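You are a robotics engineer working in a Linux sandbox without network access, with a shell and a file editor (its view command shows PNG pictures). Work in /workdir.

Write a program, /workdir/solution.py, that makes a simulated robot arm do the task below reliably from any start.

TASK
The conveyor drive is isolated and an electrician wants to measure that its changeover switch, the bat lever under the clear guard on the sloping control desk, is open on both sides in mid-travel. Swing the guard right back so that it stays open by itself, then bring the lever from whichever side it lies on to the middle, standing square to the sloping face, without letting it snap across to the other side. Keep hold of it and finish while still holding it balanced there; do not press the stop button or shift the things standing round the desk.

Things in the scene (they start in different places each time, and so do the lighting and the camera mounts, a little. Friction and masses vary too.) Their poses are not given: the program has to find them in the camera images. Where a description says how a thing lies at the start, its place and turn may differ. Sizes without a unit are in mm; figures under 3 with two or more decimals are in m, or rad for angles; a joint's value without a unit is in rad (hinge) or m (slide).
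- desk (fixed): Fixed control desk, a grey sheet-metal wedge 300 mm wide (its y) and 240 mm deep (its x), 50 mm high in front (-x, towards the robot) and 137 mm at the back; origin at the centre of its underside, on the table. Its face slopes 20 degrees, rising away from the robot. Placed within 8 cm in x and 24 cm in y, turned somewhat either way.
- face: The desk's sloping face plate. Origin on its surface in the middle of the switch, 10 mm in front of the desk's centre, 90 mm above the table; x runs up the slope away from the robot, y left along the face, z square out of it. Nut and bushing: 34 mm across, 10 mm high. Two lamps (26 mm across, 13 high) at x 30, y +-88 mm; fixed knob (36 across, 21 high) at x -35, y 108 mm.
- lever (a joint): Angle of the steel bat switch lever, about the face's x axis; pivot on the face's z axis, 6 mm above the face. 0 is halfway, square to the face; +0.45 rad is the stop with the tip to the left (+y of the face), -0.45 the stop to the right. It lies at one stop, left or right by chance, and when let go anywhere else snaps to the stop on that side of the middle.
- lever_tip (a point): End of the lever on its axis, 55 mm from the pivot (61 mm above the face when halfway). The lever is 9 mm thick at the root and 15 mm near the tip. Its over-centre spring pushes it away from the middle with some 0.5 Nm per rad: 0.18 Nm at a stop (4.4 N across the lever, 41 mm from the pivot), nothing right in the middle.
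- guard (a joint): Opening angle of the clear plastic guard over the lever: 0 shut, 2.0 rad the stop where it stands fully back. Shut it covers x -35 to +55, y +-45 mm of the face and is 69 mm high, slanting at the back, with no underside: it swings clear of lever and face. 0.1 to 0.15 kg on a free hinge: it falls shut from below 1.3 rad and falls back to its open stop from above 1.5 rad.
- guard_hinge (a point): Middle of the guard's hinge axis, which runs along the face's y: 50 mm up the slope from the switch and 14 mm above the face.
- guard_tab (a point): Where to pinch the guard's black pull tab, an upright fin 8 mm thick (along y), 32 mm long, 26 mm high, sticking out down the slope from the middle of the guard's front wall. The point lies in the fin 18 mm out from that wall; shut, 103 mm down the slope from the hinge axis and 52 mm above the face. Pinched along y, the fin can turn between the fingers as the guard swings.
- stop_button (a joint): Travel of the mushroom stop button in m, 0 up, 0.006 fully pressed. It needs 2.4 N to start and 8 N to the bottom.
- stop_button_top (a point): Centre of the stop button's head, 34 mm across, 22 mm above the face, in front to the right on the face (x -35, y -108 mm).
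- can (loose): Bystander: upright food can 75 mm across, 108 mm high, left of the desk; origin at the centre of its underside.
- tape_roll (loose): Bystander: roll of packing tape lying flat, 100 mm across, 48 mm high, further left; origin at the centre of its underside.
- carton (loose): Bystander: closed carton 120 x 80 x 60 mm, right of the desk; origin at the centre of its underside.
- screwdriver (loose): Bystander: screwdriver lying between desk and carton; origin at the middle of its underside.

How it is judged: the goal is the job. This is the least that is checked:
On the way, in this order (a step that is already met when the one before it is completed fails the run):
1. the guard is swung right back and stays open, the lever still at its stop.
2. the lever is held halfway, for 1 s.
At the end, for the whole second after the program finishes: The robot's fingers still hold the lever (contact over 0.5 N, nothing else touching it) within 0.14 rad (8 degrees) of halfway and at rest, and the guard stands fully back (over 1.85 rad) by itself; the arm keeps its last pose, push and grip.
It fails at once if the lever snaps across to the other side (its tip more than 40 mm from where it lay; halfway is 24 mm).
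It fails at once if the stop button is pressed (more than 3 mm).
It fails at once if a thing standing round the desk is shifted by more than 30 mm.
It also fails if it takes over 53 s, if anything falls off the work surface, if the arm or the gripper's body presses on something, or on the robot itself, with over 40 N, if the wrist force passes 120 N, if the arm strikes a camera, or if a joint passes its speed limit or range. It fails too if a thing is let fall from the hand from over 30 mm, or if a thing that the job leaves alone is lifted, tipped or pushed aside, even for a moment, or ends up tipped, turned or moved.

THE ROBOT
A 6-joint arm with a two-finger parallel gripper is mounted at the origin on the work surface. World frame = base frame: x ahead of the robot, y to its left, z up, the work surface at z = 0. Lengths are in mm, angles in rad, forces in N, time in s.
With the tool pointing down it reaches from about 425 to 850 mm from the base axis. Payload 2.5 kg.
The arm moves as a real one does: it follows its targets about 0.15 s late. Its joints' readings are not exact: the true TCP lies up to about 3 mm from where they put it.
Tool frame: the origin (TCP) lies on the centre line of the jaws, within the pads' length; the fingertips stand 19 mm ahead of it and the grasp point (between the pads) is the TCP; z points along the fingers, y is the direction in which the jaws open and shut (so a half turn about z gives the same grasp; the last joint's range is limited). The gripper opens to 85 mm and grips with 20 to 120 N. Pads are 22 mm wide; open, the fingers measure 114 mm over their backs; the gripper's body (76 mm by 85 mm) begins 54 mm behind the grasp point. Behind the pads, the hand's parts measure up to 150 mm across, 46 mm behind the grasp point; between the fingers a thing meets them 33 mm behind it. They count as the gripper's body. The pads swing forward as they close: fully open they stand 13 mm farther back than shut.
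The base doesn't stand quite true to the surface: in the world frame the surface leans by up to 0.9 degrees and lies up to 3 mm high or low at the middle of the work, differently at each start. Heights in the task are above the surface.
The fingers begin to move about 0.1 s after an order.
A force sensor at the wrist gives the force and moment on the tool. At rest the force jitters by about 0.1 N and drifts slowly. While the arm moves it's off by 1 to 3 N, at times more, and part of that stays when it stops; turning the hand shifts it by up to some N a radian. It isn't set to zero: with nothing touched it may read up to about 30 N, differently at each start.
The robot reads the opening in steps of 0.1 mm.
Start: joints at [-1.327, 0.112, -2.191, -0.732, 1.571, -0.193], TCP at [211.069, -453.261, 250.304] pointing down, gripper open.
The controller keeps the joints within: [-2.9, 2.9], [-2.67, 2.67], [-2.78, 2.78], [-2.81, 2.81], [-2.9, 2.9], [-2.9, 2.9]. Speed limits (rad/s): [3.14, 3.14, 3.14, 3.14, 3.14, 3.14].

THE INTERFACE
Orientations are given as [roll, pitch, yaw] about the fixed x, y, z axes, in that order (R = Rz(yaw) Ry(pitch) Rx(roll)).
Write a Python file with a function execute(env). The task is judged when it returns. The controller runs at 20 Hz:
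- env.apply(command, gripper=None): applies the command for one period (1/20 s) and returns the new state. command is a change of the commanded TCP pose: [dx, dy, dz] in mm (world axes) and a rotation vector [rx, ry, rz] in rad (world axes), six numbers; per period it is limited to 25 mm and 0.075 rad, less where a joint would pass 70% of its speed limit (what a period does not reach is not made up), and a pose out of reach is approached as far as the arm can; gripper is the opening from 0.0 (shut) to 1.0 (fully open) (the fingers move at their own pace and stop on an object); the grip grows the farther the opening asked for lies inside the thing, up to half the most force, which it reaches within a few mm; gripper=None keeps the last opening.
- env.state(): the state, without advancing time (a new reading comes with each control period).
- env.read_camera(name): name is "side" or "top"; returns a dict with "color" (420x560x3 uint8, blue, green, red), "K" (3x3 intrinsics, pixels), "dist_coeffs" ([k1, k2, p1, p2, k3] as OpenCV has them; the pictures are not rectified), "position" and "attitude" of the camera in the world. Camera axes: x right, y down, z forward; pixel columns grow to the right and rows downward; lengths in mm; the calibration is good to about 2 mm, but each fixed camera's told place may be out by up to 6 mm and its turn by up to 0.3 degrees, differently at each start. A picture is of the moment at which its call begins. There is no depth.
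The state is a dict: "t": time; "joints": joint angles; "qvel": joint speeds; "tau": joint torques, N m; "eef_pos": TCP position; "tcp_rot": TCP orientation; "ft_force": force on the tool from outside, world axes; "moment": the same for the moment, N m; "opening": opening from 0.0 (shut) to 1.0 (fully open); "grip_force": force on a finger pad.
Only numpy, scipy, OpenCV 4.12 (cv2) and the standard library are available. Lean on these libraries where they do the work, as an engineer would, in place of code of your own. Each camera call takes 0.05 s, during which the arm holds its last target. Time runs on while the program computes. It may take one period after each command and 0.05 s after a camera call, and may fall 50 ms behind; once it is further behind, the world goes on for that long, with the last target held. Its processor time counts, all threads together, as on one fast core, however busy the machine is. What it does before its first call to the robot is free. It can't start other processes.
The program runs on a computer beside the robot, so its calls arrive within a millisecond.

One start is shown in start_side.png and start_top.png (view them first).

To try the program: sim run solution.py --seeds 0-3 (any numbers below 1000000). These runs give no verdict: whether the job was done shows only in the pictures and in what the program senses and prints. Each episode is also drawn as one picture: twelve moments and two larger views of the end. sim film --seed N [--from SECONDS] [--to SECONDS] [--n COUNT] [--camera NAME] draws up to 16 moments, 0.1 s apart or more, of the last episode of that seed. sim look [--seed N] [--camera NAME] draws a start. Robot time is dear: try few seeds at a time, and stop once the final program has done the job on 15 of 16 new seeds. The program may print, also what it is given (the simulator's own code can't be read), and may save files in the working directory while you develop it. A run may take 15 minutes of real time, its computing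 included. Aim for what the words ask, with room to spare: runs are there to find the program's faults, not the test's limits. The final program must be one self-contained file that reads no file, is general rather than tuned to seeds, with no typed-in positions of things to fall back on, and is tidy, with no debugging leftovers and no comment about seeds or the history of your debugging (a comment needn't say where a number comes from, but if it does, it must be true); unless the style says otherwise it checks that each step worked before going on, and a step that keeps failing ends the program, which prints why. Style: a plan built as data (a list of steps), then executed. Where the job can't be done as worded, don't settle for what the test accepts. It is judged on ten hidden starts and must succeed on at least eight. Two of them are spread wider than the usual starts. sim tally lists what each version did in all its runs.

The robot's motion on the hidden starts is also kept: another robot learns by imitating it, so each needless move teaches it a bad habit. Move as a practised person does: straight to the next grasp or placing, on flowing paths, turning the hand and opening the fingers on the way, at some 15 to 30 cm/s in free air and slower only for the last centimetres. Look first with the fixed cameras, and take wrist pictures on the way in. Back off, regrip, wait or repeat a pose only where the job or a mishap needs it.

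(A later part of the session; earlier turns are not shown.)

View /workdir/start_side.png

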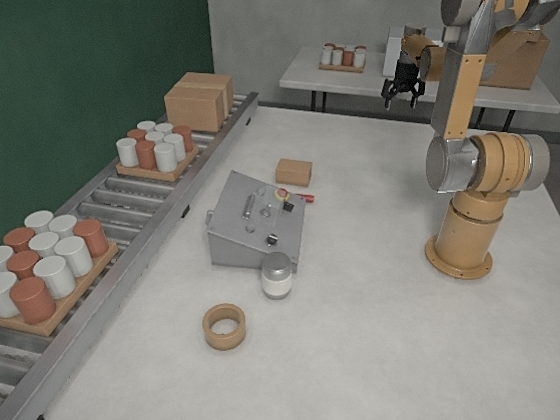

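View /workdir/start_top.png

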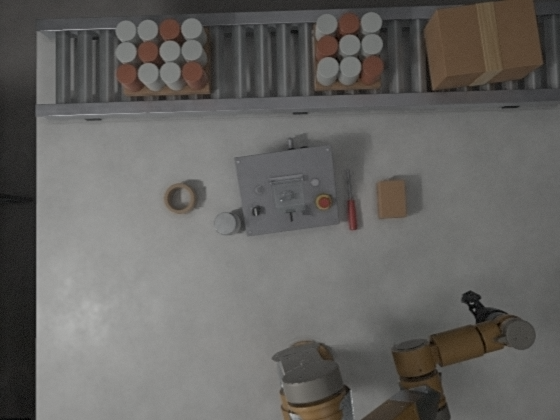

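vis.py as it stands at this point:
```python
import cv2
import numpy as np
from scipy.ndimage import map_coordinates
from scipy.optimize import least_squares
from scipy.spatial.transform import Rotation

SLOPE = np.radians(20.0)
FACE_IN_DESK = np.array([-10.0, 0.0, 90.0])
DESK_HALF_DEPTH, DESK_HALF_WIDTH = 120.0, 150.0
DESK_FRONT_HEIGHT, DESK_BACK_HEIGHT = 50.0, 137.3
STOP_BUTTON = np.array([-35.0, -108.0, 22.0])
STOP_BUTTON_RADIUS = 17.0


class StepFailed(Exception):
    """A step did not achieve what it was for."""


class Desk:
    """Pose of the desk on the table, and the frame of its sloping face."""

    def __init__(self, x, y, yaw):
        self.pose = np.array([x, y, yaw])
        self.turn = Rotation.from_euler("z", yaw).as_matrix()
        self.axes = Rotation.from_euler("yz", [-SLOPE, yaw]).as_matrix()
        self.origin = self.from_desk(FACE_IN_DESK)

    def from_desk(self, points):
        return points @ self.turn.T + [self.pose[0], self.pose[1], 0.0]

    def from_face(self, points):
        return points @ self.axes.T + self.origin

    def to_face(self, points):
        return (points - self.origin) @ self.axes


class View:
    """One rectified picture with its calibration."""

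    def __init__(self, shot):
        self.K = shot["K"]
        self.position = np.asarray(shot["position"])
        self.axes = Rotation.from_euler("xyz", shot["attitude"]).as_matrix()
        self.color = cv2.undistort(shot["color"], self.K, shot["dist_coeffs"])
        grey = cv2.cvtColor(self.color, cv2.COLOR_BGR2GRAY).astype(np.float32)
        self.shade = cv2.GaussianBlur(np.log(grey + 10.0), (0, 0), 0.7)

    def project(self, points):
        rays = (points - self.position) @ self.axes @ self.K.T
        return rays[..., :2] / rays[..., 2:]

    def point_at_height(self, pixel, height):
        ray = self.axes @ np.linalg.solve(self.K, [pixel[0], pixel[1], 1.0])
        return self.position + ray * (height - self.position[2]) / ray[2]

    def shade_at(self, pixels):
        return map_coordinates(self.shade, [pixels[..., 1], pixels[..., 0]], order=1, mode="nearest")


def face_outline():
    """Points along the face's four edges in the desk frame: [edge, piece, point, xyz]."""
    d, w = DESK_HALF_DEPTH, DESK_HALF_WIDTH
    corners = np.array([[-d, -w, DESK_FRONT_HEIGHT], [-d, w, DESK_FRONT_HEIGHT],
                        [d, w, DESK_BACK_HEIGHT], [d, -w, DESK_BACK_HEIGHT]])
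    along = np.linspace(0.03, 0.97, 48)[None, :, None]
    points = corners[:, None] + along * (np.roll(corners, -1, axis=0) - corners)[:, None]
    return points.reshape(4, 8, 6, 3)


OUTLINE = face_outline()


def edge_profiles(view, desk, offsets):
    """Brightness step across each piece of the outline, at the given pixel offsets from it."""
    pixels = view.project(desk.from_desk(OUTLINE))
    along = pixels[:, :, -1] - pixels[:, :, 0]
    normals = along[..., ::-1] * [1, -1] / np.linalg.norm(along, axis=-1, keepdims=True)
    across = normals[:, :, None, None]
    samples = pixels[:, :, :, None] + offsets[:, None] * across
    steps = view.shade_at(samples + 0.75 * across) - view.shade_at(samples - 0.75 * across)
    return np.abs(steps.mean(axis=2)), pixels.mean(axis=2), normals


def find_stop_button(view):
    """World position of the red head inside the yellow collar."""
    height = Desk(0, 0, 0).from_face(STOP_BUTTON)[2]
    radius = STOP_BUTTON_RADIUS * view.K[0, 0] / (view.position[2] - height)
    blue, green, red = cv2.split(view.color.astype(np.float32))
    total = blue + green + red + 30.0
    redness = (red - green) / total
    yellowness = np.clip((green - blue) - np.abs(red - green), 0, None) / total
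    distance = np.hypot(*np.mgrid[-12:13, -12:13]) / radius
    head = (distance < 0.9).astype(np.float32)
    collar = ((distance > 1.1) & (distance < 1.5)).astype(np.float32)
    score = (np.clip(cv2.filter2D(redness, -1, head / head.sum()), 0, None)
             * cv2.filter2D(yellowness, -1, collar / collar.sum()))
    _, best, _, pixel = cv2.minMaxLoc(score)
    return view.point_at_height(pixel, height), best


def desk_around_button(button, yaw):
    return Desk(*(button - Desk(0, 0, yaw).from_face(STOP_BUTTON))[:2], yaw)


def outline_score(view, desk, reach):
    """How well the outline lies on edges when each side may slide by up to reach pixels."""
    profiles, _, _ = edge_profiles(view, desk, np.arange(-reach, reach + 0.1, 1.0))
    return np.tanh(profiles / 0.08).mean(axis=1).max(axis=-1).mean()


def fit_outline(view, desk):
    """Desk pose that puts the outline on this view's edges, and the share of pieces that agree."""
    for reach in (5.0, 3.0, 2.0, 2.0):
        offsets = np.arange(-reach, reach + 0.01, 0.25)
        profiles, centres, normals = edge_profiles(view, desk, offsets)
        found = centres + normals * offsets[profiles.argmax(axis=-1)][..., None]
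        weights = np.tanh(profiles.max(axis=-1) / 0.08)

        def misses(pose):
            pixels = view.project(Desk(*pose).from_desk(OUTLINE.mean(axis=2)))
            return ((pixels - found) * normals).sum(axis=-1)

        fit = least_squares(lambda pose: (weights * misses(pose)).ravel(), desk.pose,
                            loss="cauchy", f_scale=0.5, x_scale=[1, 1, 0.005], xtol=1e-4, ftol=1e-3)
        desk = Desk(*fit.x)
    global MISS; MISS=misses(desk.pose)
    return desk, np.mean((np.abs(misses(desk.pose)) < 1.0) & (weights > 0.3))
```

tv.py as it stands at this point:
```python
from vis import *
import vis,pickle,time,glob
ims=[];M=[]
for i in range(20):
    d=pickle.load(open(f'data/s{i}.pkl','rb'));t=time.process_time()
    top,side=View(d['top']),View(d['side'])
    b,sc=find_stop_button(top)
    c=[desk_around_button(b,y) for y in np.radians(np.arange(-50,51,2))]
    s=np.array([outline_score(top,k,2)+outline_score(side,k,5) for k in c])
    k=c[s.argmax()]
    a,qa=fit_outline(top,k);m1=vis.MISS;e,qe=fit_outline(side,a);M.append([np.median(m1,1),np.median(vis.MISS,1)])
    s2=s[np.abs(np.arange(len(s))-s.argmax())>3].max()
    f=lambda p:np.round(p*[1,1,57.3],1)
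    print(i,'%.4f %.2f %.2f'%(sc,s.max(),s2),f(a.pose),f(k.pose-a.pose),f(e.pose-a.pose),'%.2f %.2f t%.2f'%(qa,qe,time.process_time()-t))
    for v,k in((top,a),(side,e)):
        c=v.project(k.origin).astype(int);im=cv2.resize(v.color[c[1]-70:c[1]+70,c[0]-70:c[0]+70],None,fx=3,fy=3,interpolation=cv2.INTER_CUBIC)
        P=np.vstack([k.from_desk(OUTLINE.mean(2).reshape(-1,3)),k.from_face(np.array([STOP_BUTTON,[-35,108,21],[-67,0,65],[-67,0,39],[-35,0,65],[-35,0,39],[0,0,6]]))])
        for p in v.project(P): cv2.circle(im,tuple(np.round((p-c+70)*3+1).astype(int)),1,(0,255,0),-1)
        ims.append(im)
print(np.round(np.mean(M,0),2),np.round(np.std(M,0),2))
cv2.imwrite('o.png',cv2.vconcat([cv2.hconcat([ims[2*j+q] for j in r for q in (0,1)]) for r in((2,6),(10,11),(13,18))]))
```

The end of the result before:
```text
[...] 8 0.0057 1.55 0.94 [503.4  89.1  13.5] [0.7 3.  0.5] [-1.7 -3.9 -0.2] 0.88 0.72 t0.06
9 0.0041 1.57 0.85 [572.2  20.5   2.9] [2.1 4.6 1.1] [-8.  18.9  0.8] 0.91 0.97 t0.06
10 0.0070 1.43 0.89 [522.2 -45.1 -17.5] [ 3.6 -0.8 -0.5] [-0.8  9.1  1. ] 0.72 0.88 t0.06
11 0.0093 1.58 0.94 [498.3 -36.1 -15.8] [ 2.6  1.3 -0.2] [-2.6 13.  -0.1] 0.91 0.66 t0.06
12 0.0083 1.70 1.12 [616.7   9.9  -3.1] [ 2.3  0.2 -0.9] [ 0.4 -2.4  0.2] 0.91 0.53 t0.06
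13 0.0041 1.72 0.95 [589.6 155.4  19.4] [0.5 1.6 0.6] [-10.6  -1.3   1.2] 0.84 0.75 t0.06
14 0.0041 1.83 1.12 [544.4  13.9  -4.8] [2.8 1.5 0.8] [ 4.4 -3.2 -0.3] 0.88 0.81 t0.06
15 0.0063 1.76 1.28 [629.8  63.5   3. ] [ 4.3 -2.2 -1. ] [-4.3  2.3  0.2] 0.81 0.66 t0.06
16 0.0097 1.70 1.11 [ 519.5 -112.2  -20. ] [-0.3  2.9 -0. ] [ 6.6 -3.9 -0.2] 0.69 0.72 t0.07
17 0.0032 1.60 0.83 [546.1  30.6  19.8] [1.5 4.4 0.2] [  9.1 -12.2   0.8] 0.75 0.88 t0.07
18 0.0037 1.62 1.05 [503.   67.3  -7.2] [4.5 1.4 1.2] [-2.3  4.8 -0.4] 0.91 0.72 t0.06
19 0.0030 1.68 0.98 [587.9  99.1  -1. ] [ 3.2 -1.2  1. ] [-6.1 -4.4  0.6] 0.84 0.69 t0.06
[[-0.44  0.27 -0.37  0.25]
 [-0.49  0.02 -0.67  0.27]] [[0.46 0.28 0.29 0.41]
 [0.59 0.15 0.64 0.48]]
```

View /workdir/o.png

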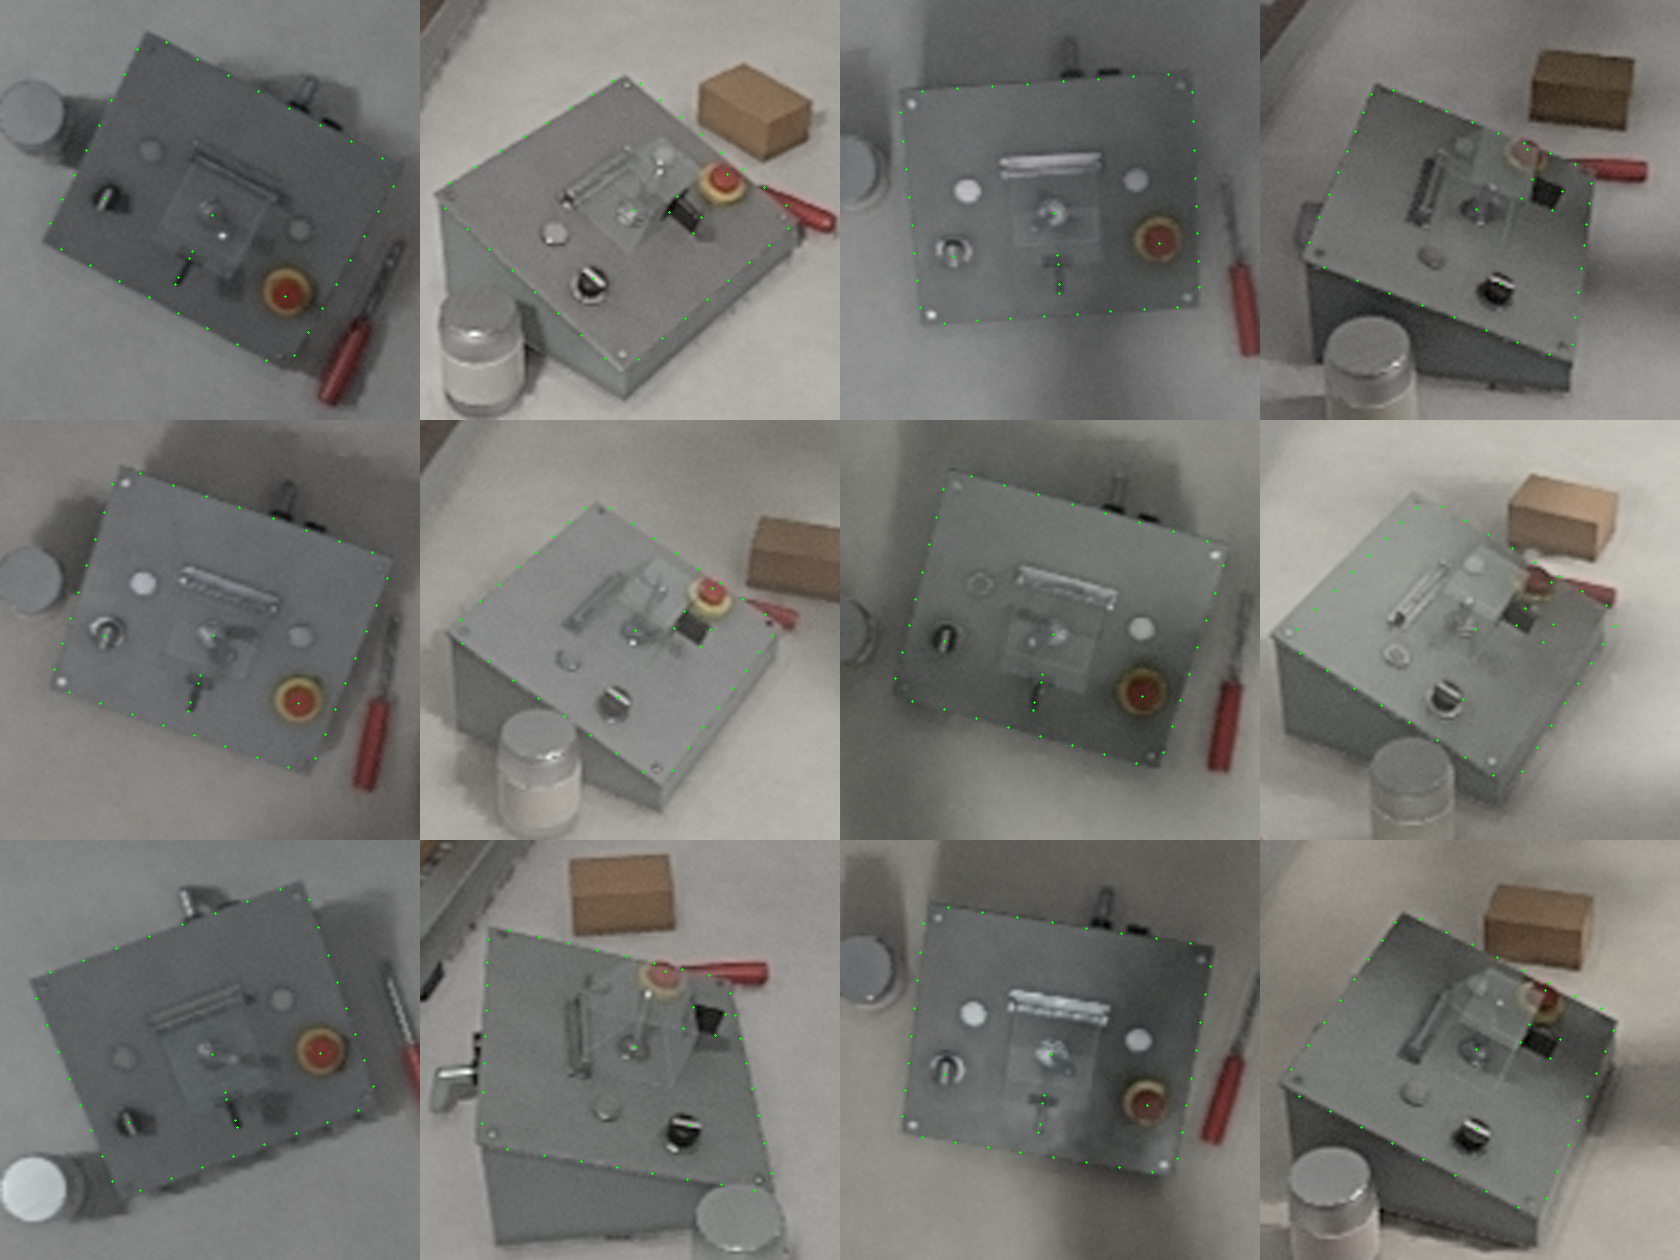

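```bash
cd /workdir; cat > probe.py <<'E'
import numpy as np, pickle
from scipy.spatial.transform import Rotation as R
def execute(env):
    L=[];s=env.state();p=s['eef_pos'].copy();r=R.from_euler('xyz',s['tcp_rot']);print(s)
    def go(q,tilt,yaw,T,g=None,hold=10):
        nonlocal p,r
        r1=R.from_euler('yz',[-tilt,yaw])*R.from_euler('x',np.pi);w=(r1*r.inv()).as_rotvec();d=np.array(q)-p
        n=int(T*20);u=np.linspace(0,1,n+1);u=u**3*(10-15*u+6*u*u)
        for k in list(np.diff(u))+[0]*hold:
            p=p+k*d;r=R.from_rotvec(k*w)*r
            s=env.apply(np.r_[k*d,k*w],g);s['cmd']=p;s['cr']=r.as_rotvec();s['g']=g;L.append(s)
        print(q,s['eef_pos'].round(1),s['joints'].round(2),((R.from_euler('xyz',s['tcp_rot'])*r.inv()).as_rotvec()).round(3),s['ft_force'].round(1))
    go([520,-50,260],0.2,0,3,0.5,20)
    go([400,0,220],0.35,0.4,1.5,0.0,20)
    go([650,100,280],0.35,-0.4,2,1.0,20)
    pickle.dump(L,open('probe.pkl','wb'))
E
sim run probe.py --seeds 15
```

```text
seed 15: ran (10.8 s)
  peaks (forces smoothed over 0.04 s; joint_speed as a share of its limit): {'wrist_N': 1.1, 'joint_speed': 0.34}
  printed:
    {'t': 0.0, 'joints': array([-1.32744496,  0.11152672, -2.19108841, -0.7271214 ,  1.57082424,
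           -0.19249612]), 'qvel': array([ 0.00157245, -0.00032891, -0.00026239,  0.00038381,  0.00083484,
           -0.00031311]), 'tau': array([-2.66557181e-01, -3.00452711e+01,  2.24638782e+01, -5.85495688e+00,
           -4.17072695e-03,  2.91192879e-03]), 'eef_pos': array([ 210.85325897, -452.25857261,  249.21366628]), 'tcp_rot': array([-3.14066659,  0.0046053 , -1.13494677]), 'ft_force': array([-1.39774397, -1.22567452,  2.79414293]), 'moment': array([-0.01421   , -0.1025947 , -0.05569395]), 'grip_force': 0.0, 'opening': 1.000046838407494}
    [520, -50, 260] [520.2 -51.  261.1] [-0.31  0.17 -2.3  -1.1   1.63 -0.3 ] [-0.001 -0.005 -0.   ] [-2.7 -1.5  2.6]
    [400, 0, 220] [414.   -2.9 228. ] [-0.37  0.12 -2.78 -1.58  1.81 -0.74] [0.001 0.005 0.001] [-3.  -1.7  2.7]
    [650, 100, 280] [663.5  97.3 287.1] [ 0.05  0.49 -1.84 -1.07  1.43  0.42] [0.006 0.004 0.001] [-2.3 -1.   2.6]
seed 15 drawn, picture: /workdir/pics/film_23_15.png
1 run
```

```bash
cd /workdir; cat > kin.py <<'E'
import numpy as np,pickle
from scipy.spatial.transform import Rotation as R
from scipy.optimize import least_squares
np.set_printoptions(suppress=True,precision=2,linewidth=170)
L=pickle.load(open('probe.pkl','rb'))
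Q=np.array([s['joints'] for s in L]);P=np.array([s['eef_pos'] for s in L]);Z=np.array([R.from_euler('xyz',s['tcp_rot']).as_matrix()[:,2] for s in L])
def fk(q,z,p):
    d1,a2,a3,off,d5,d6=p
    e=np.c_[np.cos(q[:,0]),np.sin(q[:,0]),0*q[:,0]];n=np.c_[-e[:,1],e[:,0],e[:,2]];k=np.array([0,0,1.])
    v=lambda a:np.sin(a)[:,None]*e+np.cos(a)[:,None]*k
    return d1*k+a2*v(q[:,1])+a3*v(q[:,1]-q[:,2])+off*n+d5*v(q[:,1]-q[:,2]+q[:,3])+d6*z
f=least_squares(lambda p:(fk(Q,Z,p)-P).ravel(),[150,400,400,100,100,250]);print(f.x,np.abs(f.fun).max())
for s in L[::3]: print('%.2f'%s['t'],s['cmd'],s['eef_pos']-s['cmd'],s['ft_force'],'%.3f'%s['opening'],s['grip_force'])
E
python3 kin.py
```

View /workdir/pics/film_23_15.png

```text
[313.8  354.04 301.58  95.66 226.98 213.84] 3.694822225952521e-13
0.05 [ 210.87 -452.24  249.21] [-0.01 -0.02  0.02] [-1.4  -1.26  2.72] 1.000 0.0
0.20 [ 211.68 -451.18  249.24] [-0.83 -1.08  0.05] [-1.3  -1.24  2.54] 0.858 0.0
0.35 [ 214.94 -446.94  249.36] [-3.08 -5.14  1.26] [-1.66 -1.22  2.85] 0.604 0.0
0.50 [ 221.83 -437.98  249.6 ] [-6.15 -9.03  0.88] [-1.92 -0.93  3.33] 0.499 0.0
0.65 [ 232.96 -423.49  249.99] [ -9.76 -13.94   0.82] [-1.01 -0.79  3.28] 0.499 0.0
0.80 [ 248.53 -403.24  250.53] [-13.58 -19.08   0.75] [-2.4  -0.98  2.78] 0.499 0.0
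0.95 [ 268.3  -377.51  251.22] [-17.29 -24.07   0.7 ] [-1.37 -1.38  3.04] 0.499 0.0
1.10 [ 291.73 -347.03  252.04] [-20.61 -28.57   0.75] [-1.28 -0.94  3.47] 0.499 0.0
1.25 [ 318.01 -312.83  252.95] [-23.25 -32.15   0.83] [-2.56 -0.05  2.55] 0.499 0.0
1.40 [ 346.16 -276.2   253.93] [-25.   -34.57   0.94] [-2.27 -2.02  1.41] 0.499 0.0
1.55 [ 375.08 -238.57  254.94] [-25.79 -35.65   1.02] [-0.09 -2.09  2.51] 0.499 0.0
1.70 [ 403.61 -201.44  255.94] [-25.4  -35.46   2.21] [-1.14 -0.71  3.24] 0.499 0.0
1.85 [ 430.64 -166.28  256.88] [-24.68 -33.31   1.71] [-2.3  -1.12  1.9 ] 0.499 0.0
2.00 [ 455.12 -134.42  257.74] [-22.78 -30.14   1.39] [-3.08 -2.32  3.97] 0.499 0.0
2.15 [ 476.18 -107.02  258.47] [-19.84 -26.03   1.39] [-3.76 -0.42  1.55] 0.499 0.0
2.30 [493.19 -84.89 259.06] [-16.2  -20.99   1.42] [-3.92 -2.04  2.2 ] 0.499 0.0
2.45 [505.8  -68.47 259.5 ] [-12.22 -15.46   1.44] [-2.7  -0.32  2.84] 0.499 0.0
2.60 [514.06 -57.73 259.79] [ -8.08 -10.49   1.41] [-3.11 -0.63  3.  ] 0.499 0.0
2.75 [518.43 -52.05 259.95] [-4.33 -6.29  1.1 ] [-2.74 -0.83  2.69] 0.499 0.0
2.90 [519.89 -50.14 260.  ] [-1.54 -3.05  1.03] [-2.55 -1.22  2.35] 0.499 0.0
3.05 [520. -50. 260.] [-0.17 -1.44  1.08] [-2.58 -1.53  2.83] 0.499 0.0
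3.20 [520. -50. 260.] [ 0.1  -1.2   1.13] [-2.73 -1.44  2.82] 0.499 0.0
3.35 [520. -50. 260.] [ 0.17 -1.12  1.13] [-2.83 -1.53  2.7 ] 0.499 0.0
3.50 [520. -50. 260.] [ 0.19 -1.05  1.1 ] [-2.65 -1.52  2.55] 0.499 0.0
3.65 [520. -50. 260.] [ 0.2  -1.02  1.08] [-2.85 -1.37  2.7 ] 0.499 0.0
3.80 [520. -50. 260.] [ 0.21 -1.    1.09] [-2.71 -1.47  2.71] 0.499 0.0
3.95 [520. -50. 260.] [ 0.21 -1.01  1.09] [-2.69 -1.52  2.72] 0.499 0.0
4.10 [519.68 -49.87 259.89] [ 0.53 -1.13  1.18] [-2.73 -1.39  2.66] 0.499 0.0
4.25 [515.74 -48.23 258.58] [ 4.54 -2.84  2.98] [-2.17 -1.6   2.95] 0.257 0.0
4.40 [505.38 -43.91 255.13] [ 9.68 -4.31  3.65] [-1.84 -2.06  3.2 ] 0.006 0.0
4.55 [488.61 -36.92 249.54] [15.47 -6.86  6.01] [-1.78 -1.57  2.61] 0.000 0.0
4.70 [467.48 -28.12 242.49] [19.75 -8.71  7.63] [-0.97 -1.14  3.09] 0.000 0.0
4.85 [445.18 -18.82 235.06] [21.18 -9.37  8.25] [-1.2  -1.94  1.63] 0.000 0.0
5.00 [425.19 -10.49 228.4 ] [19.41 -8.74  7.84] [-2.46 -1.46  2.74] 0.000 0.0
5.15 [410.41  -4.34 223.47] [15.17 -7.    7.42] [-3.54 -1.41  2.66] 0.000 0.0
5.30 [402.31  -0.96 220.77] [13.47 -5.    6.67] [-2.67 -1.64  2.5 ] 0.000 0.0
5.45 [400.04  -0.02 220.01] [15.   -3.8   8.88] [-2.97 -1.71  2.88] 0.000 0.0
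5.60 [400.  -0. 220.] [14.2  -2.94  8.38] [-2.91 -1.96  2.25] 0.000 0.0
5.75 [400.  -0. 220.] [14.07 -2.87  8.13] [-2.95 -1.83  2.77] 0.000 0.0
5.90 [400.  -0. 220.] [14.03 -2.85  8.04] [-2.85 -1.74  2.61] 0.000 0.0
6.05 [400.  -0. 220.] [14.01 -2.86  7.99] [-2.95 -1.69  2.73] 0.000 0.0
6.20 [400.  -0. 220.] [14.   -2.85  7.98] [-2.95 -1.79  2.65] 0.000 0.0
6.35 [400.  -0. 220.] [13.99 -2.86  7.96] [-2.88 -1.72  2.74] 0.000 0.0
6.50 [400.  -0. 220.] [14.   -2.86  7.97] [-3.01 -1.75  2.67] 0.000 0.0
6.65 [400.94   0.38 220.23] [13.05 -3.24  7.73] [-2.98 -1.77  2.78] 0.070 0.0
6.80 [406.65   2.66 221.6 ] [ 7.16 -4.44  5.69] [-3.32 -1.86  2.62] 0.331 0.0
6.95 [419.73   7.89 224.74] [ 0.5  -7.06  3.67] [-3.82 -1.11  3.03] 0.594 0.0
7.10 [440.77  16.31 229.78] [ -6.8  -10.1    1.71] [-2.9  -1.73  2.79] 0.847 0.0
7.25 [468.8   27.52 236.51] [-13.   -13.04   0.65] [-2.96 -2.29  2.83] 1.000 0.0
7.40 [501.72  40.69 244.41] [-17.86 -15.06  -1.11] [-2.43 -2.09  1.98] 1.000 0.0
7.55 [536.7   54.68 252.81] [-20.07 -15.95  -2.23] [-3.82 -1.65  4.17] 1.000 0.0
7.70 [570.64  68.26 260.95] [-19.43 -15.56  -2.71] [-3.04 -1.21  2.25] 1.000 0.0
7.85 [600.58  80.23 268.14] [-16.02 -14.02  -2.52] [-0.98 -4.08  4.11] 1.000 0.0
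8.00 [624.12  89.65 273.79] [-10.36 -11.54  -1.75] [-2.66 -0.26  3.31] 1.000 0.0
8.15 [639.87  95.95 277.57] [-3.37 -8.55 -0.61] [-2.98 -0.69  3.9 ] 1.000 0.0
8.30 [647.86  99.14 279.49] [ 3.71 -5.62  0.69] [-2.48 -0.89  2.41] 1.000 0.0
8.45 [649.96  99.98 279.99] [ 9.48 -3.54  2.61] [-2.23 -1.58  2.9 ] 1.000 0.0
8.60 [650. 100. 280.] [12.46 -2.83  5.67] [-2.43 -0.9   2.58] 1.000 0.0
8.75 [650. 100. 280.] [13.03 -2.82  6.38] [-2.32 -1.21  2.6 ] 1.000 0.0
8.90 [650. 100. 280.] [13.31 -2.76  6.79] [-2.38 -1.15  2.71] 1.000 0.0
9.05 [650. 100. 280.] [13.43 -2.7   6.96] [-2.33 -1.19  2.66] 1.000 0.0
9.20 [650. 100. 280.] [13.49 -2.7   7.08] [-2.31 -1.15  2.62] 1.000 0.0
9.35 [650. 100. 280.] [13.52 -2.68  7.12] [-2.28 -1.24  2.55] 1.000 0.0
9.50 [650. 100. 280.] [13.53 -2.67  7.13] [-2.3  -1.03  2.63] 1.000 0.0
```

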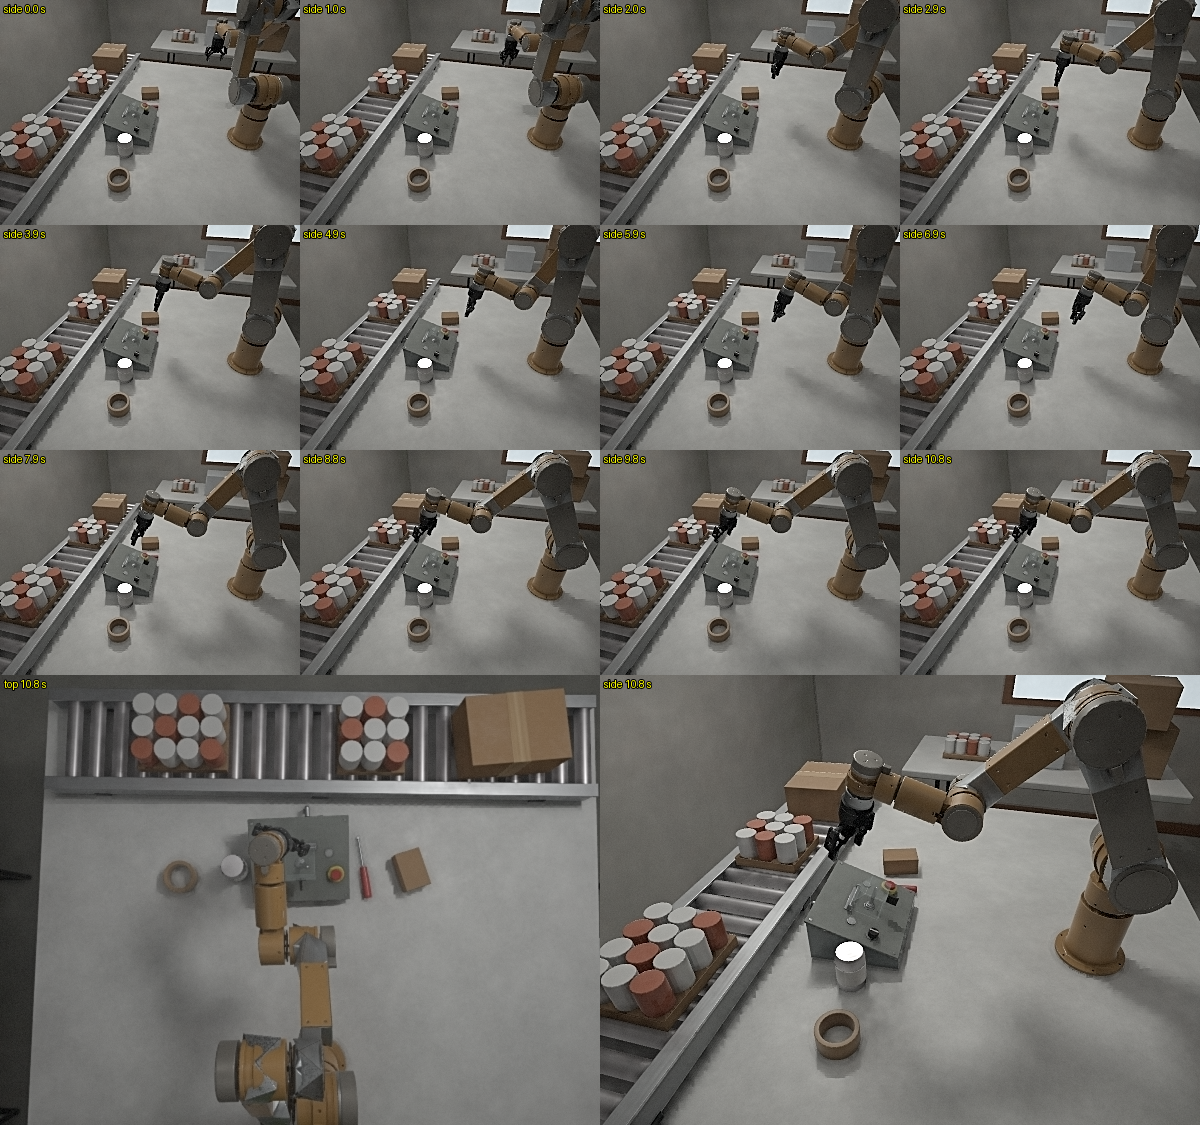

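```bash
cd /workdir; cat > solution.py <<'E'
"""Open the guard of a changeover switch and hold its bat lever balanced in mid-travel.

The desk is found from its stop button and its outline in the two fixed cameras. The hand pinches
the guard's tab and carries it round the hinge to the open stop, yielding sideways, which tells
by touch where the switch's centre plane lies. The jaws then close about that plane: one pad walks
the lever to the middle while the other comes to meet it, so it cannot snap across from either side.

Lengths are in mm, angles in rad, forces in N, times in s.
"""
from collections import deque, namedtuple

import cv2
import numpy as np
from scipy.interpolate import BSpline
from scipy.ndimage import map_coordinates
from scipy.optimize import least_squares
from scipy.spatial.transform import Rotation

# The desk, in its own frame.
SLOPE = np.radians(20.0)
FACE_IN_DESK = np.array([-10.0, 0.0, 90.0])
FACE_CORNERS = np.array([[-121.0, -151.0, 49.6], [-121.0, 151.0, 49.6],
                         [121.0, 151.0, 137.7], [121.0, -151.0, 137.7]])

# Things on the face, in the face frame.
STOP_BUTTON = np.array([-35.0, -108.0, 22.0])
STOP_BUTTON_RADIUS = 17.0
HINGE = np.array([50.0, 0.0, 14.0])
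GUARD_STOP = 2.0
TAB_PINCH = np.array([-58.0, 0.0, 54.0])
TAB_THICKNESS = 8.0
LEVER_GRASP = np.array([0.0, 0.0, 46.0])
LEVER_THICKNESS = 15.0
LEVER_SPRING = 0.22         # N per mm off the middle, at the lever's thick end

# The robot.
PERIOD = 0.05
LAG_PERIODS = 2.7
FULL_OPENING = 85.0
PINCH_AHEAD = 9.0           # the tab is pinched this far ahead of the TCP, clear of the guard's wall
TRAVEL_SPEED = 280.0
ACCELERATION = 700.0
BUMP_FORCE = 12.0

ATTEMPTS = 3


class StepFailed(Exception):
    """A step did not achieve what it was for."""


def require(condition, reason):
    if not condition:
        raise StepFailed(reason)


# ---------------------------------------------------------------- finding the desk

class Desk:
    """Pose of the desk on the table, and the frame of its sloping face."""

    def __init__(self, x, y, yaw):
        self.pose = np.array([x, y, yaw])
        self.turn = Rotation.from_euler("z", yaw).as_matrix()
        self.axes = Rotation.from_euler("yz", [-SLOPE, yaw]).as_matrix()
        self.left = self.axes[:, 1]
        self.origin = self.from_desk(FACE_IN_DESK)

    def from_desk(self, points):
        return points @ self.turn.T + [self.pose[0], self.pose[1], 0.0]

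    def from_face(self, points):
        return points @ self.axes.T + self.origin

    def to_face(self, points):
        return (points - self.origin) @ self.axes


class View:
    """One rectified picture with its calibration."""

    def __init__(self, shot):
        self.K = shot["K"]
        self.position = np.asarray(shot["position"])
        self.axes = Rotation.from_euler("xyz", shot["attitude"]).as_matrix()
        self.color = cv2.undistort(shot["color"], self.K, shot["dist_coeffs"])
        grey = cv2.cvtColor(self.color, cv2.COLOR_BGR2GRAY).astype(np.float32)
        self.shade = cv2.GaussianBlur(np.log(grey + 10.0), (0, 0), 0.7)

    def project(self, points):
        rays = (points - self.position) @ self.axes @ self.K.T
        return rays[..., :2] / rays[..., 2:]

    def point_at_height(self, pixel, height):
        ray = self.axes @ np.linalg.solve(self.K, [pixel[0], pixel[1], 1.0])
        return self.position + ray * (height - self.position[2]) / ray[2]

    def shade_at(self, pixels):
        return map_coordinates(self.shade, [pixels[..., 1], pixels[..., 0]], order=1, mode="nearest")


def face_outline():
    """Points along the face's edges in the desk frame, indexed [edge, piece, point]."""
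    edges = np.roll(FACE_CORNERS, -1, axis=0) - FACE_CORNERS
    along = np.linspace(0.03, 0.97, 48)[None, :, None]
    return (FACE_CORNERS[:, None] + along * edges[:, None]).reshape(4, 8, 6, 3)


OUTLINE = face_outline()
CLEAR_EDGE = 0.08           # step in log brightness that counts as a clear edge


def stop_button_candidates(view, count=4):
    """World positions of the spots that look most like a red head in a yellow collar."""
    height = Desk(0, 0, 0).from_face(STOP_BUTTON)[2]
    radius = STOP_BUTTON_RADIUS * view.K[0, 0] / (view.position[2] - height)
    blue, green, red = cv2.split(view.color.astype(np.float32))
    total = blue + green + red + 30.0
    redness = np.clip(red - green, 0, None) / total
    yellowness = np.clip(green - blue - np.abs(red - green), 0, None) / total
    distance = np.hypot(*np.mgrid[-10:11, -10:11]) / radius
    head = (distance < 0.9).astype(np.float32)
    collar = ((distance > 1.1) & (distance < 1.5)).astype(np.float32)
    score = cv2.filter2D(redness, -1, head) * cv2.filter2D(yellowness, -1, collar)
    spots = []
    for _ in range(count):
        pixel = cv2.minMaxLoc(score)[3]
        spots.append(view.point_at_height(pixel, height))
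        cv2.circle(score, pixel, int(5 * radius), 0.0, cv2.FILLED)
    return spots


def edge_profiles(view, desk, offsets):
    """Edge strength across each piece of the outline at the given pixel offsets from it,
    with the pieces' centres and normals in the picture."""
    pixels = view.project(desk.from_desk(OUTLINE))
    along = pixels[:, :, -1] - pixels[:, :, 0]
    normals = along[..., ::-1] * [1, -1] / np.linalg.norm(along, axis=-1, keepdims=True)
    across = normals[:, :, None, None]
    samples = pixels[:, :, :, None] + offsets[:, None] * across
    steps = view.shade_at(samples + 0.75 * across) - view.shade_at(samples - 0.75 * across)
    return np.abs(steps.mean(axis=2)) / CLEAR_EDGE, pixels.mean(axis=2), normals


def outline_score(view, desk, reach):
    """How well the outline lies on edges when each side may slide by up to reach pixels."""
    profiles = edge_profiles(view, desk, np.arange(-reach, reach + 1.0))[0]
    return np.tanh(profiles).mean(axis=1).max(axis=-1).mean()


def outline_misses(pose, view, found, normals):
    pixels = view.project(Desk(*pose).from_desk(OUTLINE.mean(axis=2)))
    return ((pixels - found) * normals).sum(axis=-1).ravel()


def fit_outline(view, desk, first_reach):
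    """The pose that puts the outline on this view's edges, and the share of it that lies on them."""
    for reach in (first_reach, 3.0, 2.0):
        offsets = np.arange(-reach, reach + 0.1, 0.25)
        profiles, centres, normals = edge_profiles(view, desk, offsets)
        found = centres + normals * offsets[profiles.argmax(axis=-1)][..., None]
        weights = np.tanh(profiles.max(axis=-1))
        fit = least_squares(outline_misses, desk.pose, args=(view, found, normals * weights[..., None]),
                            loss="cauchy", f_scale=0.5, x_scale=[1, 1, 0.005], ftol=1e-3)
        desk = Desk(*fit.x)
    on_edge = np.abs(outline_misses(desk.pose, view, found, normals)) < 1.0
    return desk, np.mean(on_edge & (weights.ravel() > 0.3))


def locate_desk(top, side):
    """Turn the outline about each likely stop button, then refine the best match in both views."""
    guesses = [Desk(*(button - Desk(0, 0, yaw).from_face(STOP_BUTTON))[:2], yaw)
               for button in stop_button_candidates(top)
               for yaw in np.radians(np.arange(-51, 52, 3))]
    guess = max(guesses, key=lambda desk: outline_score(top, desk, 3) + outline_score(side, desk, 5))
    from_top, top_share = fit_outline(top, guess, 4.0)
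    from_side, side_share = fit_outline(side, from_top, 5.0)
    disagreement = from_side.pose - from_top.pose
    require(top_share > 0.5 and side_share > 0.4, "the desk's outline was not found in the pictures")
    require(np.all(np.abs(disagreement) < [22.0, 35.0, 0.06]), "the cameras disagree about the desk")
    # The side camera looks along y, so it says less about y than about x.
    return Desk(*(from_top.pose + disagreement * [0.5, 0.25, 0.4]))


# ---------------------------------------------------------------- moving the arm

class Arm:
    """Absolute pose and opening commands on top of the robot's incremental interface."""

    def __init__(self, env):
        self.env = env
        self.state = env.state()
        self.target = self.position.copy()
        self.attitude = Rotation.from_euler("xyz", self.state["tcp_rot"])
        self.asked_gap = self.gap
        self.force_zero = np.array(self.state["ft_force"])
        self.recent_steps = deque([np.zeros(6)] * 3, maxlen=3)

    @property
    def position(self):
        return np.asarray(self.state["eef_pos"])

    @property
    def gap(self):
        return self.state["opening"] * FULL_OPENING

    @property
    def force(self):
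        return self.state["ft_force"] - self.force_zero

    @property
    def pointing(self):
        return self.attitude.apply([0.0, 0.0, 1.0])

    def command(self, target=None, attitude=None, gap=None):
        """Run one period; whatever is not given stays as it is."""
        target = self.target if target is None else target
        attitude = self.attitude if attitude is None else attitude
        if gap is not None:
            self.asked_gap = float(np.clip(gap, 0.0, FULL_OPENING))
        step = np.r_[target - self.target, (attitude * self.attitude.inv()).as_rotvec()]
        self.state = self.env.apply(step, self.asked_gap / FULL_OPENING)
        self.target, self.attitude = np.array(target), attitude
        self.recent_steps.append(step)

    def mean_force(self, seconds):
        """Hold still and average the force."""
        readings = []
        for _ in range(round(seconds / PERIOD)):
            self.command()
            readings.append(self.force)
        return np.mean(readings, axis=0)

    def settle_and_zero_force(self):
        self.mean_force(LAG_PERIODS * PERIOD)
        self.force_zero += self.mean_force(0.15)

    def track_target(self, gain=0.15):
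        """The controller's target cannot be read: nudge our copy towards what the arm's pose implies."""
        pending = np.array([LAG_PERIODS - 2.0, 1.0, 1.0]) @ np.array(self.recent_steps)
        implied = Rotation.from_rotvec(pending[3:]) * Rotation.from_euler("xyz", self.state["tcp_rot"])
        self.target += gain * (self.position + pending[:3] - self.target)
        self.attitude = (implied * self.attitude.inv()) ** gain * self.attitude

    def travel(self, control_points, attitude, gap):
        """Follow a spline through free air, turning the hand and setting the fingers on the way."""
        points = np.array([self.target, *control_points])
        degree = min(3, len(points) - 1)
        knots = np.r_[[0.0] * degree, np.linspace(0, 1, len(points) - degree + 1), [1.0] * degree]
        path = BSpline(knots, points, degree)(np.linspace(0, 1, 400))
        lengths = np.r_[0.0, np.cumsum(np.linalg.norm(np.diff(path, axis=0), axis=1))]
        start_attitude, turn = self.attitude, attitude * self.attitude.inv()
        covered = speed = 0.0
        while covered < lengths[-1]:
            speed = min(TRAVEL_SPEED, speed + ACCELERATION * PERIOD, 20.0 + 3.5 * (lengths[-1] - covered))
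            covered = min(lengths[-1], covered + speed * PERIOD)
            share = min(1.0, covered / (0.9 * lengths[-1]))
            self.track_target()
            self.command(np.array([np.interp(covered, lengths, axis) for axis in path.T]),
                         turn ** (share * share * (3 - 2 * share)) * start_attitude, gap)
            require(np.linalg.norm(self.force) < BUMP_FORCE, "the hand met something on its way")


def yield_to(force, deadband, gain=0.04):
    """Distance to give way in one period."""
    return float(np.clip(gain * (force - np.clip(force, -deadband, deadband)), -1.0, 1.0))


# ---------------------------------------------------------------- the steps

class Job:
    """What the steps share."""

    def __init__(self, env):
        self.env = env
        self.arm = Arm(env)
        self.desk = None
        self.tab_shut = self.tab_open = None    # TCP in the face frame while it held the tab

    def hand_attitude(self, point):
        """Jaws across the desk and square to the face, but more upright near the base,
        where the elbow would otherwise fold to its limit."""
        tilt = np.interp(np.hypot(*point[:2]), [420.0, 490.0], [0.0, SLOPE])
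        return Rotation.from_euler("xyz", [np.pi, -tilt, self.desk.pose[2]])


def find_desk(job):
    shots = [job.env.read_camera(name) for name in ("top", "side")]
    job.desk = locate_desk(*map(View, shots))


def reach_tab(job, gap):
    pinch = job.desk.from_face(TAB_PINCH)
    attitude = job.hand_attitude(pinch)
    back = -attitude.apply([0.0, 0.0, 1.0])
    goal = pinch + PINCH_AHEAD * back
    job.arm.travel([goal + 140.0 * back, goal + 70.0 * back, goal], attitude, gap)
    job.arm.settle_and_zero_force()


def pinch_tab(job, closing_speed, squeeze):
    """Close on the tab, giving way sideways so that the jaws centre themselves on it."""
    arm, left = job.arm, job.desk.left
    final_gap = TAB_THICKNESS - squeeze
    calm = 0
    for _ in range(round(5.0 / PERIOD)):
        push = arm.force @ left
        pace = np.clip(1.0 - abs(push) / 15.0, 0.0, 1.0)
        arm.command(arm.target + yield_to(push, 0.5) * left,
                    gap=max(final_gap, arm.asked_gap - pace * closing_speed * PERIOD))
        calm = calm + 1 if arm.asked_gap <= final_gap and abs(push) < 3.0 else 0
        if calm == 4:
            break
    require(calm == 4, "the jaws did not centre on the tab")
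    require(abs(arm.gap - TAB_THICKNESS) < 3.0 and arm.state["grip_force"] > 3.0, "the tab is not between the pads")
    job.tab_shut = job.desk.to_face(arm.position)


def swing_guard(job, top_rate, landing_rate, stop_force):
    """Carry the tab round the hinge until the open stop is felt; the tab turns between the pads."""
    arm, desk = job.arm, job.desk
    shut = TAB_PINCH - HINGE
    radius = np.linalg.norm(shut)
    angle = rate = 0.0
    while True:
        rate = min(top_rate, rate + 5.0 * PERIOD, landing_rate + 4.0 * max(0.0, GUARD_STOP - 0.1 - angle))
        angle += rate * PERIOD
        outward = desk.axes @ Rotation.from_euler("y", angle).apply(shut) / radius
        onward = np.cross(desk.left, Rotation.from_rotvec(-0.5 * rate * PERIOD * desk.left).apply(outward))
        arm.command(arm.target + radius * rate * PERIOD * onward
                    + yield_to(arm.force @ outward, 2.0) * outward
                    + yield_to(arm.force @ desk.left, 1.0) * desk.left)
        resistance = -arm.force @ onward
        require(arm.state["grip_force"] > 1.0, "the tab slipped out of the fingers")
        if angle > GUARD_STOP - 0.15 and resistance > stop_force:
            break
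        require(np.linalg.norm(arm.force) < 40.0, "the guard jammed")
        require(angle < GUARD_STOP + 0.25, "the guard's open stop was not felt")
    job.tab_open = desk.to_face(arm.position)


def release_tab(job, gap):
    arm = job.arm
    arm.command(arm.position, gap=gap)
    for _ in range(round(1.0 / PERIOD)):
        if arm.gap > TAB_THICKNESS + 6.0:
            return
        arm.command()
    raise StepFailed("the fingers did not open")


def straddle_lever(job):
    """Pass over the open guard and lower the open jaws about the centre plane felt at the tab.
    A guard that had fallen shut would stop the hand."""
    arm, desk = job.arm, job.desk
    middle = np.interp(LEVER_GRASP[0], [job.tab_shut[0], job.tab_open[0]], [job.tab_shut[1], job.tab_open[1]])
    goal = desk.from_face(LEVER_GRASP + [0.0, middle, 0.0])
    normal = desk.axes[:, 2]
    arm.travel([arm.target + 30.0 * normal - 15.0 * desk.axes[:, 0], goal + 105.0 * normal,
                goal + 50.0 * normal, goal], job.hand_attitude(goal), FULL_OPENING)
    arm.settle_and_zero_force()
    require(arm.gap > FULL_OPENING - 5.0, "the fingers did not open fully")


def centre_lever(job, closing_speed, squeeze):
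    """Close the jaws steadily: one pad brings the lever to the middle, the other meets it there."""
    arm = job.arm
    while arm.asked_gap > LEVER_THICKNESS - squeeze:
        arm.command(gap=arm.asked_gap - closing_speed * PERIOD)
        require(np.linalg.norm(arm.force) < 2.0 * BUMP_FORCE, "the fingers met something that does not give")
    arm.mean_force(0.2)
    require_lever_held(arm)


def require_lever_held(arm):
    require(abs(arm.gap - LEVER_THICKNESS) < 5.0 and arm.state["grip_force"] > 3.0, "the lever is not between the pads")


def hold_balanced(job, seconds):
    arm = job.arm
    offset = arm.mean_force(seconds) @ job.desk.left / LEVER_SPRING
    require_lever_held(arm)
    print(f"offset {offset:.1f}")


Step = namedtuple("Step", "name action settings")

PLAN = [
    Step("find the desk", find_desk, {}),
    Step("reach the tab", reach_tab, dict(gap=38.0)),
    Step("pinch the tab", pinch_tab, dict(closing_speed=35.0, squeeze=2.0)),
    Step("swing the guard back", swing_guard, dict(top_rate=1.5, landing_rate=0.2, stop_force=5.0)),
    Step("release the tab", release_tab, dict(gap=40.0)),
    Step("straddle the lever", straddle_lever, {}),
    Step("centre the lever", centre_lever, dict(closing_speed=40.0, squeeze=4.0)),
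    Step("hold the lever", hold_balanced, dict(seconds=1.3)),
]


def execute(env):
    job = Job(env)
    for step in PLAN:
        try:
            step.action(job, **step.settings)
        except StepFailed as reason:
            print(f"Gave up at '{step.name}': {reason}")
            return
E
cat > mkdbg.sh <<'E'
cat solution.py - > dbg.py <<'F'

_execute=execute
def execute(env):
    import pickle,os
    L=[];cur=[''];J=[]
    class W:
        def state(s): return env.state()
        def read_camera(s,n): return env.read_camera(n)
        def apply(s,c,g=None):
            r=env.apply(c,g);L.append(dict(r,c=np.array(c),g=g,step=cur[0]));return r
    def wrap(st):
        def f(job,**k):
            cur[0]=st.name;J[:]=[job];return st.action(job,**k)
        return st._replace(action=f)
    PLAN[:]=[wrap(s) for s in PLAN]
    try: _execute(W())
    finally:
        j=J[0];k='%.0f_%.0f'%tuple(j.desk.pose[:2]);os.makedirs('logs',exist_ok=True)
        pickle.dump((L,j.desk.pose,j.tab_shut,j.tab_open),open(f'logs/{k}.pkl','wb'));print('LOG',k,j.desk.pose.round(2),j.tab_shut,j.tab_open)
F
E
cat > show.py <<'E'
import sys,pickle,numpy as np
from solution import Desk
np.set_printoptions(suppress=True,precision=1,linewidth=170,floatmode='fixed')
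L,pose,a,b=pickle.load(open(f'logs/{sys.argv[1]}.pkl','rb'));d=Desk(*pose)
t0=float(sys.argv[2]) if len(sys.argv)>2 else 0;t1=float(sys.argv[3]) if len(sys.argv)>3 else 99
z=L[0]['ft_force']
for i,s in enumerate(L):
    if s['step'][:5] in('pinch','centr') and L[i-1]['step']!=s['step']: z=np.mean([x['ft_force'] for x in L[i-3:i]],0)
    if t0<=s['t']<=t1: print('%.2f'%s['t'],s['step'][:5],d.to_face(s['eef_pos']),'F',(s['ft_force']-z)@d.axes,'gap %.1f/%.1f g%.1f'%(s['opening']*85,s['g']*85,s['grip_force']),'j3 %.2f'%s['joints'][2])
E
cat > tv.py <<'E'
from solution import *
import pickle,time,solution
o=solution.fit_outline
def f(*a):
    r=o(*a);print((r[0].pose*[1,1,57.3]).round(1),'%.2f'%r[1],end=' ');return r
solution.fit_outline=f
np.set_printoptions(suppress=True)
for i in range(20):
    d=pickle.load(open(f'data/s{i}.pkl','rb'));t=time.process_time()
    k=locate_desk(View(d['top']),View(d['side']));print(i,'%.2f'%(time.process_time()-t))
E
python3 tv.py; sh mkdbg.sh; sim run dbg.py --seeds 1
```

```text
[514.2 -57.8   0.6] 0.91 [507.  -53.1   0.7] 1.00 0 0.10
[554.3  64.9  -5.8] 0.75 [557.9  59.6  -5.1] 0.91 1 0.09
[518.8  -3.  -27.1] 0.78 [518.5   7.4 -26.9] 0.72 2 0.09
[500.2  -2.3 -11.5] 0.81 [499.2   5.  -11.5] 0.94 3 0.09
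[   0.8 -262.8   53.9] 0.19 [  -9.  -268.1   51.5] 0.41 seed 1: ran (13.61 s, 0.06 s of it while the program computed)
  peaks (forces smoothed over 0.04 s; joint_speed as a share of its limit): {'wrist_N': 24.69, 'joint_speed': 0.5}
  printed:
    offset 3.2
    LOG 556_63 [ 5.5593e+02  6.3290e+01 -1.0000e-01] [-58.50217325  -5.32055811  62.03463795] [109.85730064  -5.29411258 123.10096295]
seed 1 drawn, picture: /workdir/pics/film_24_1.png
1 run
Traceback (most recent call last):
  File "/workdir/tv.py", line 10, in <module>
    k=locate_desk(View(d['top']),View(d['side']));print(i,'%.2f'%(time.process_time()-t))
  File "/workdir/solution.py", line 179, in locate_desk
    require(top_share > 0.5 and side_share > 0.4, "the desk's outline was not found in the pictures")
    ~~~~~~~^^^^^^^^^^^^^^^^^^^^^^^^^^^^^^^^^^^^^^^^^^^^^^^^^^^^^^^^^^^^^^^^^^^^^^^^^^^^^^^^^^^^^^^^^^
  File "/workdir/solution.py", line 54, in require
    raise StepFailed(reason)
solution.StepFailed: the desk's outline was not found in the pictures
```

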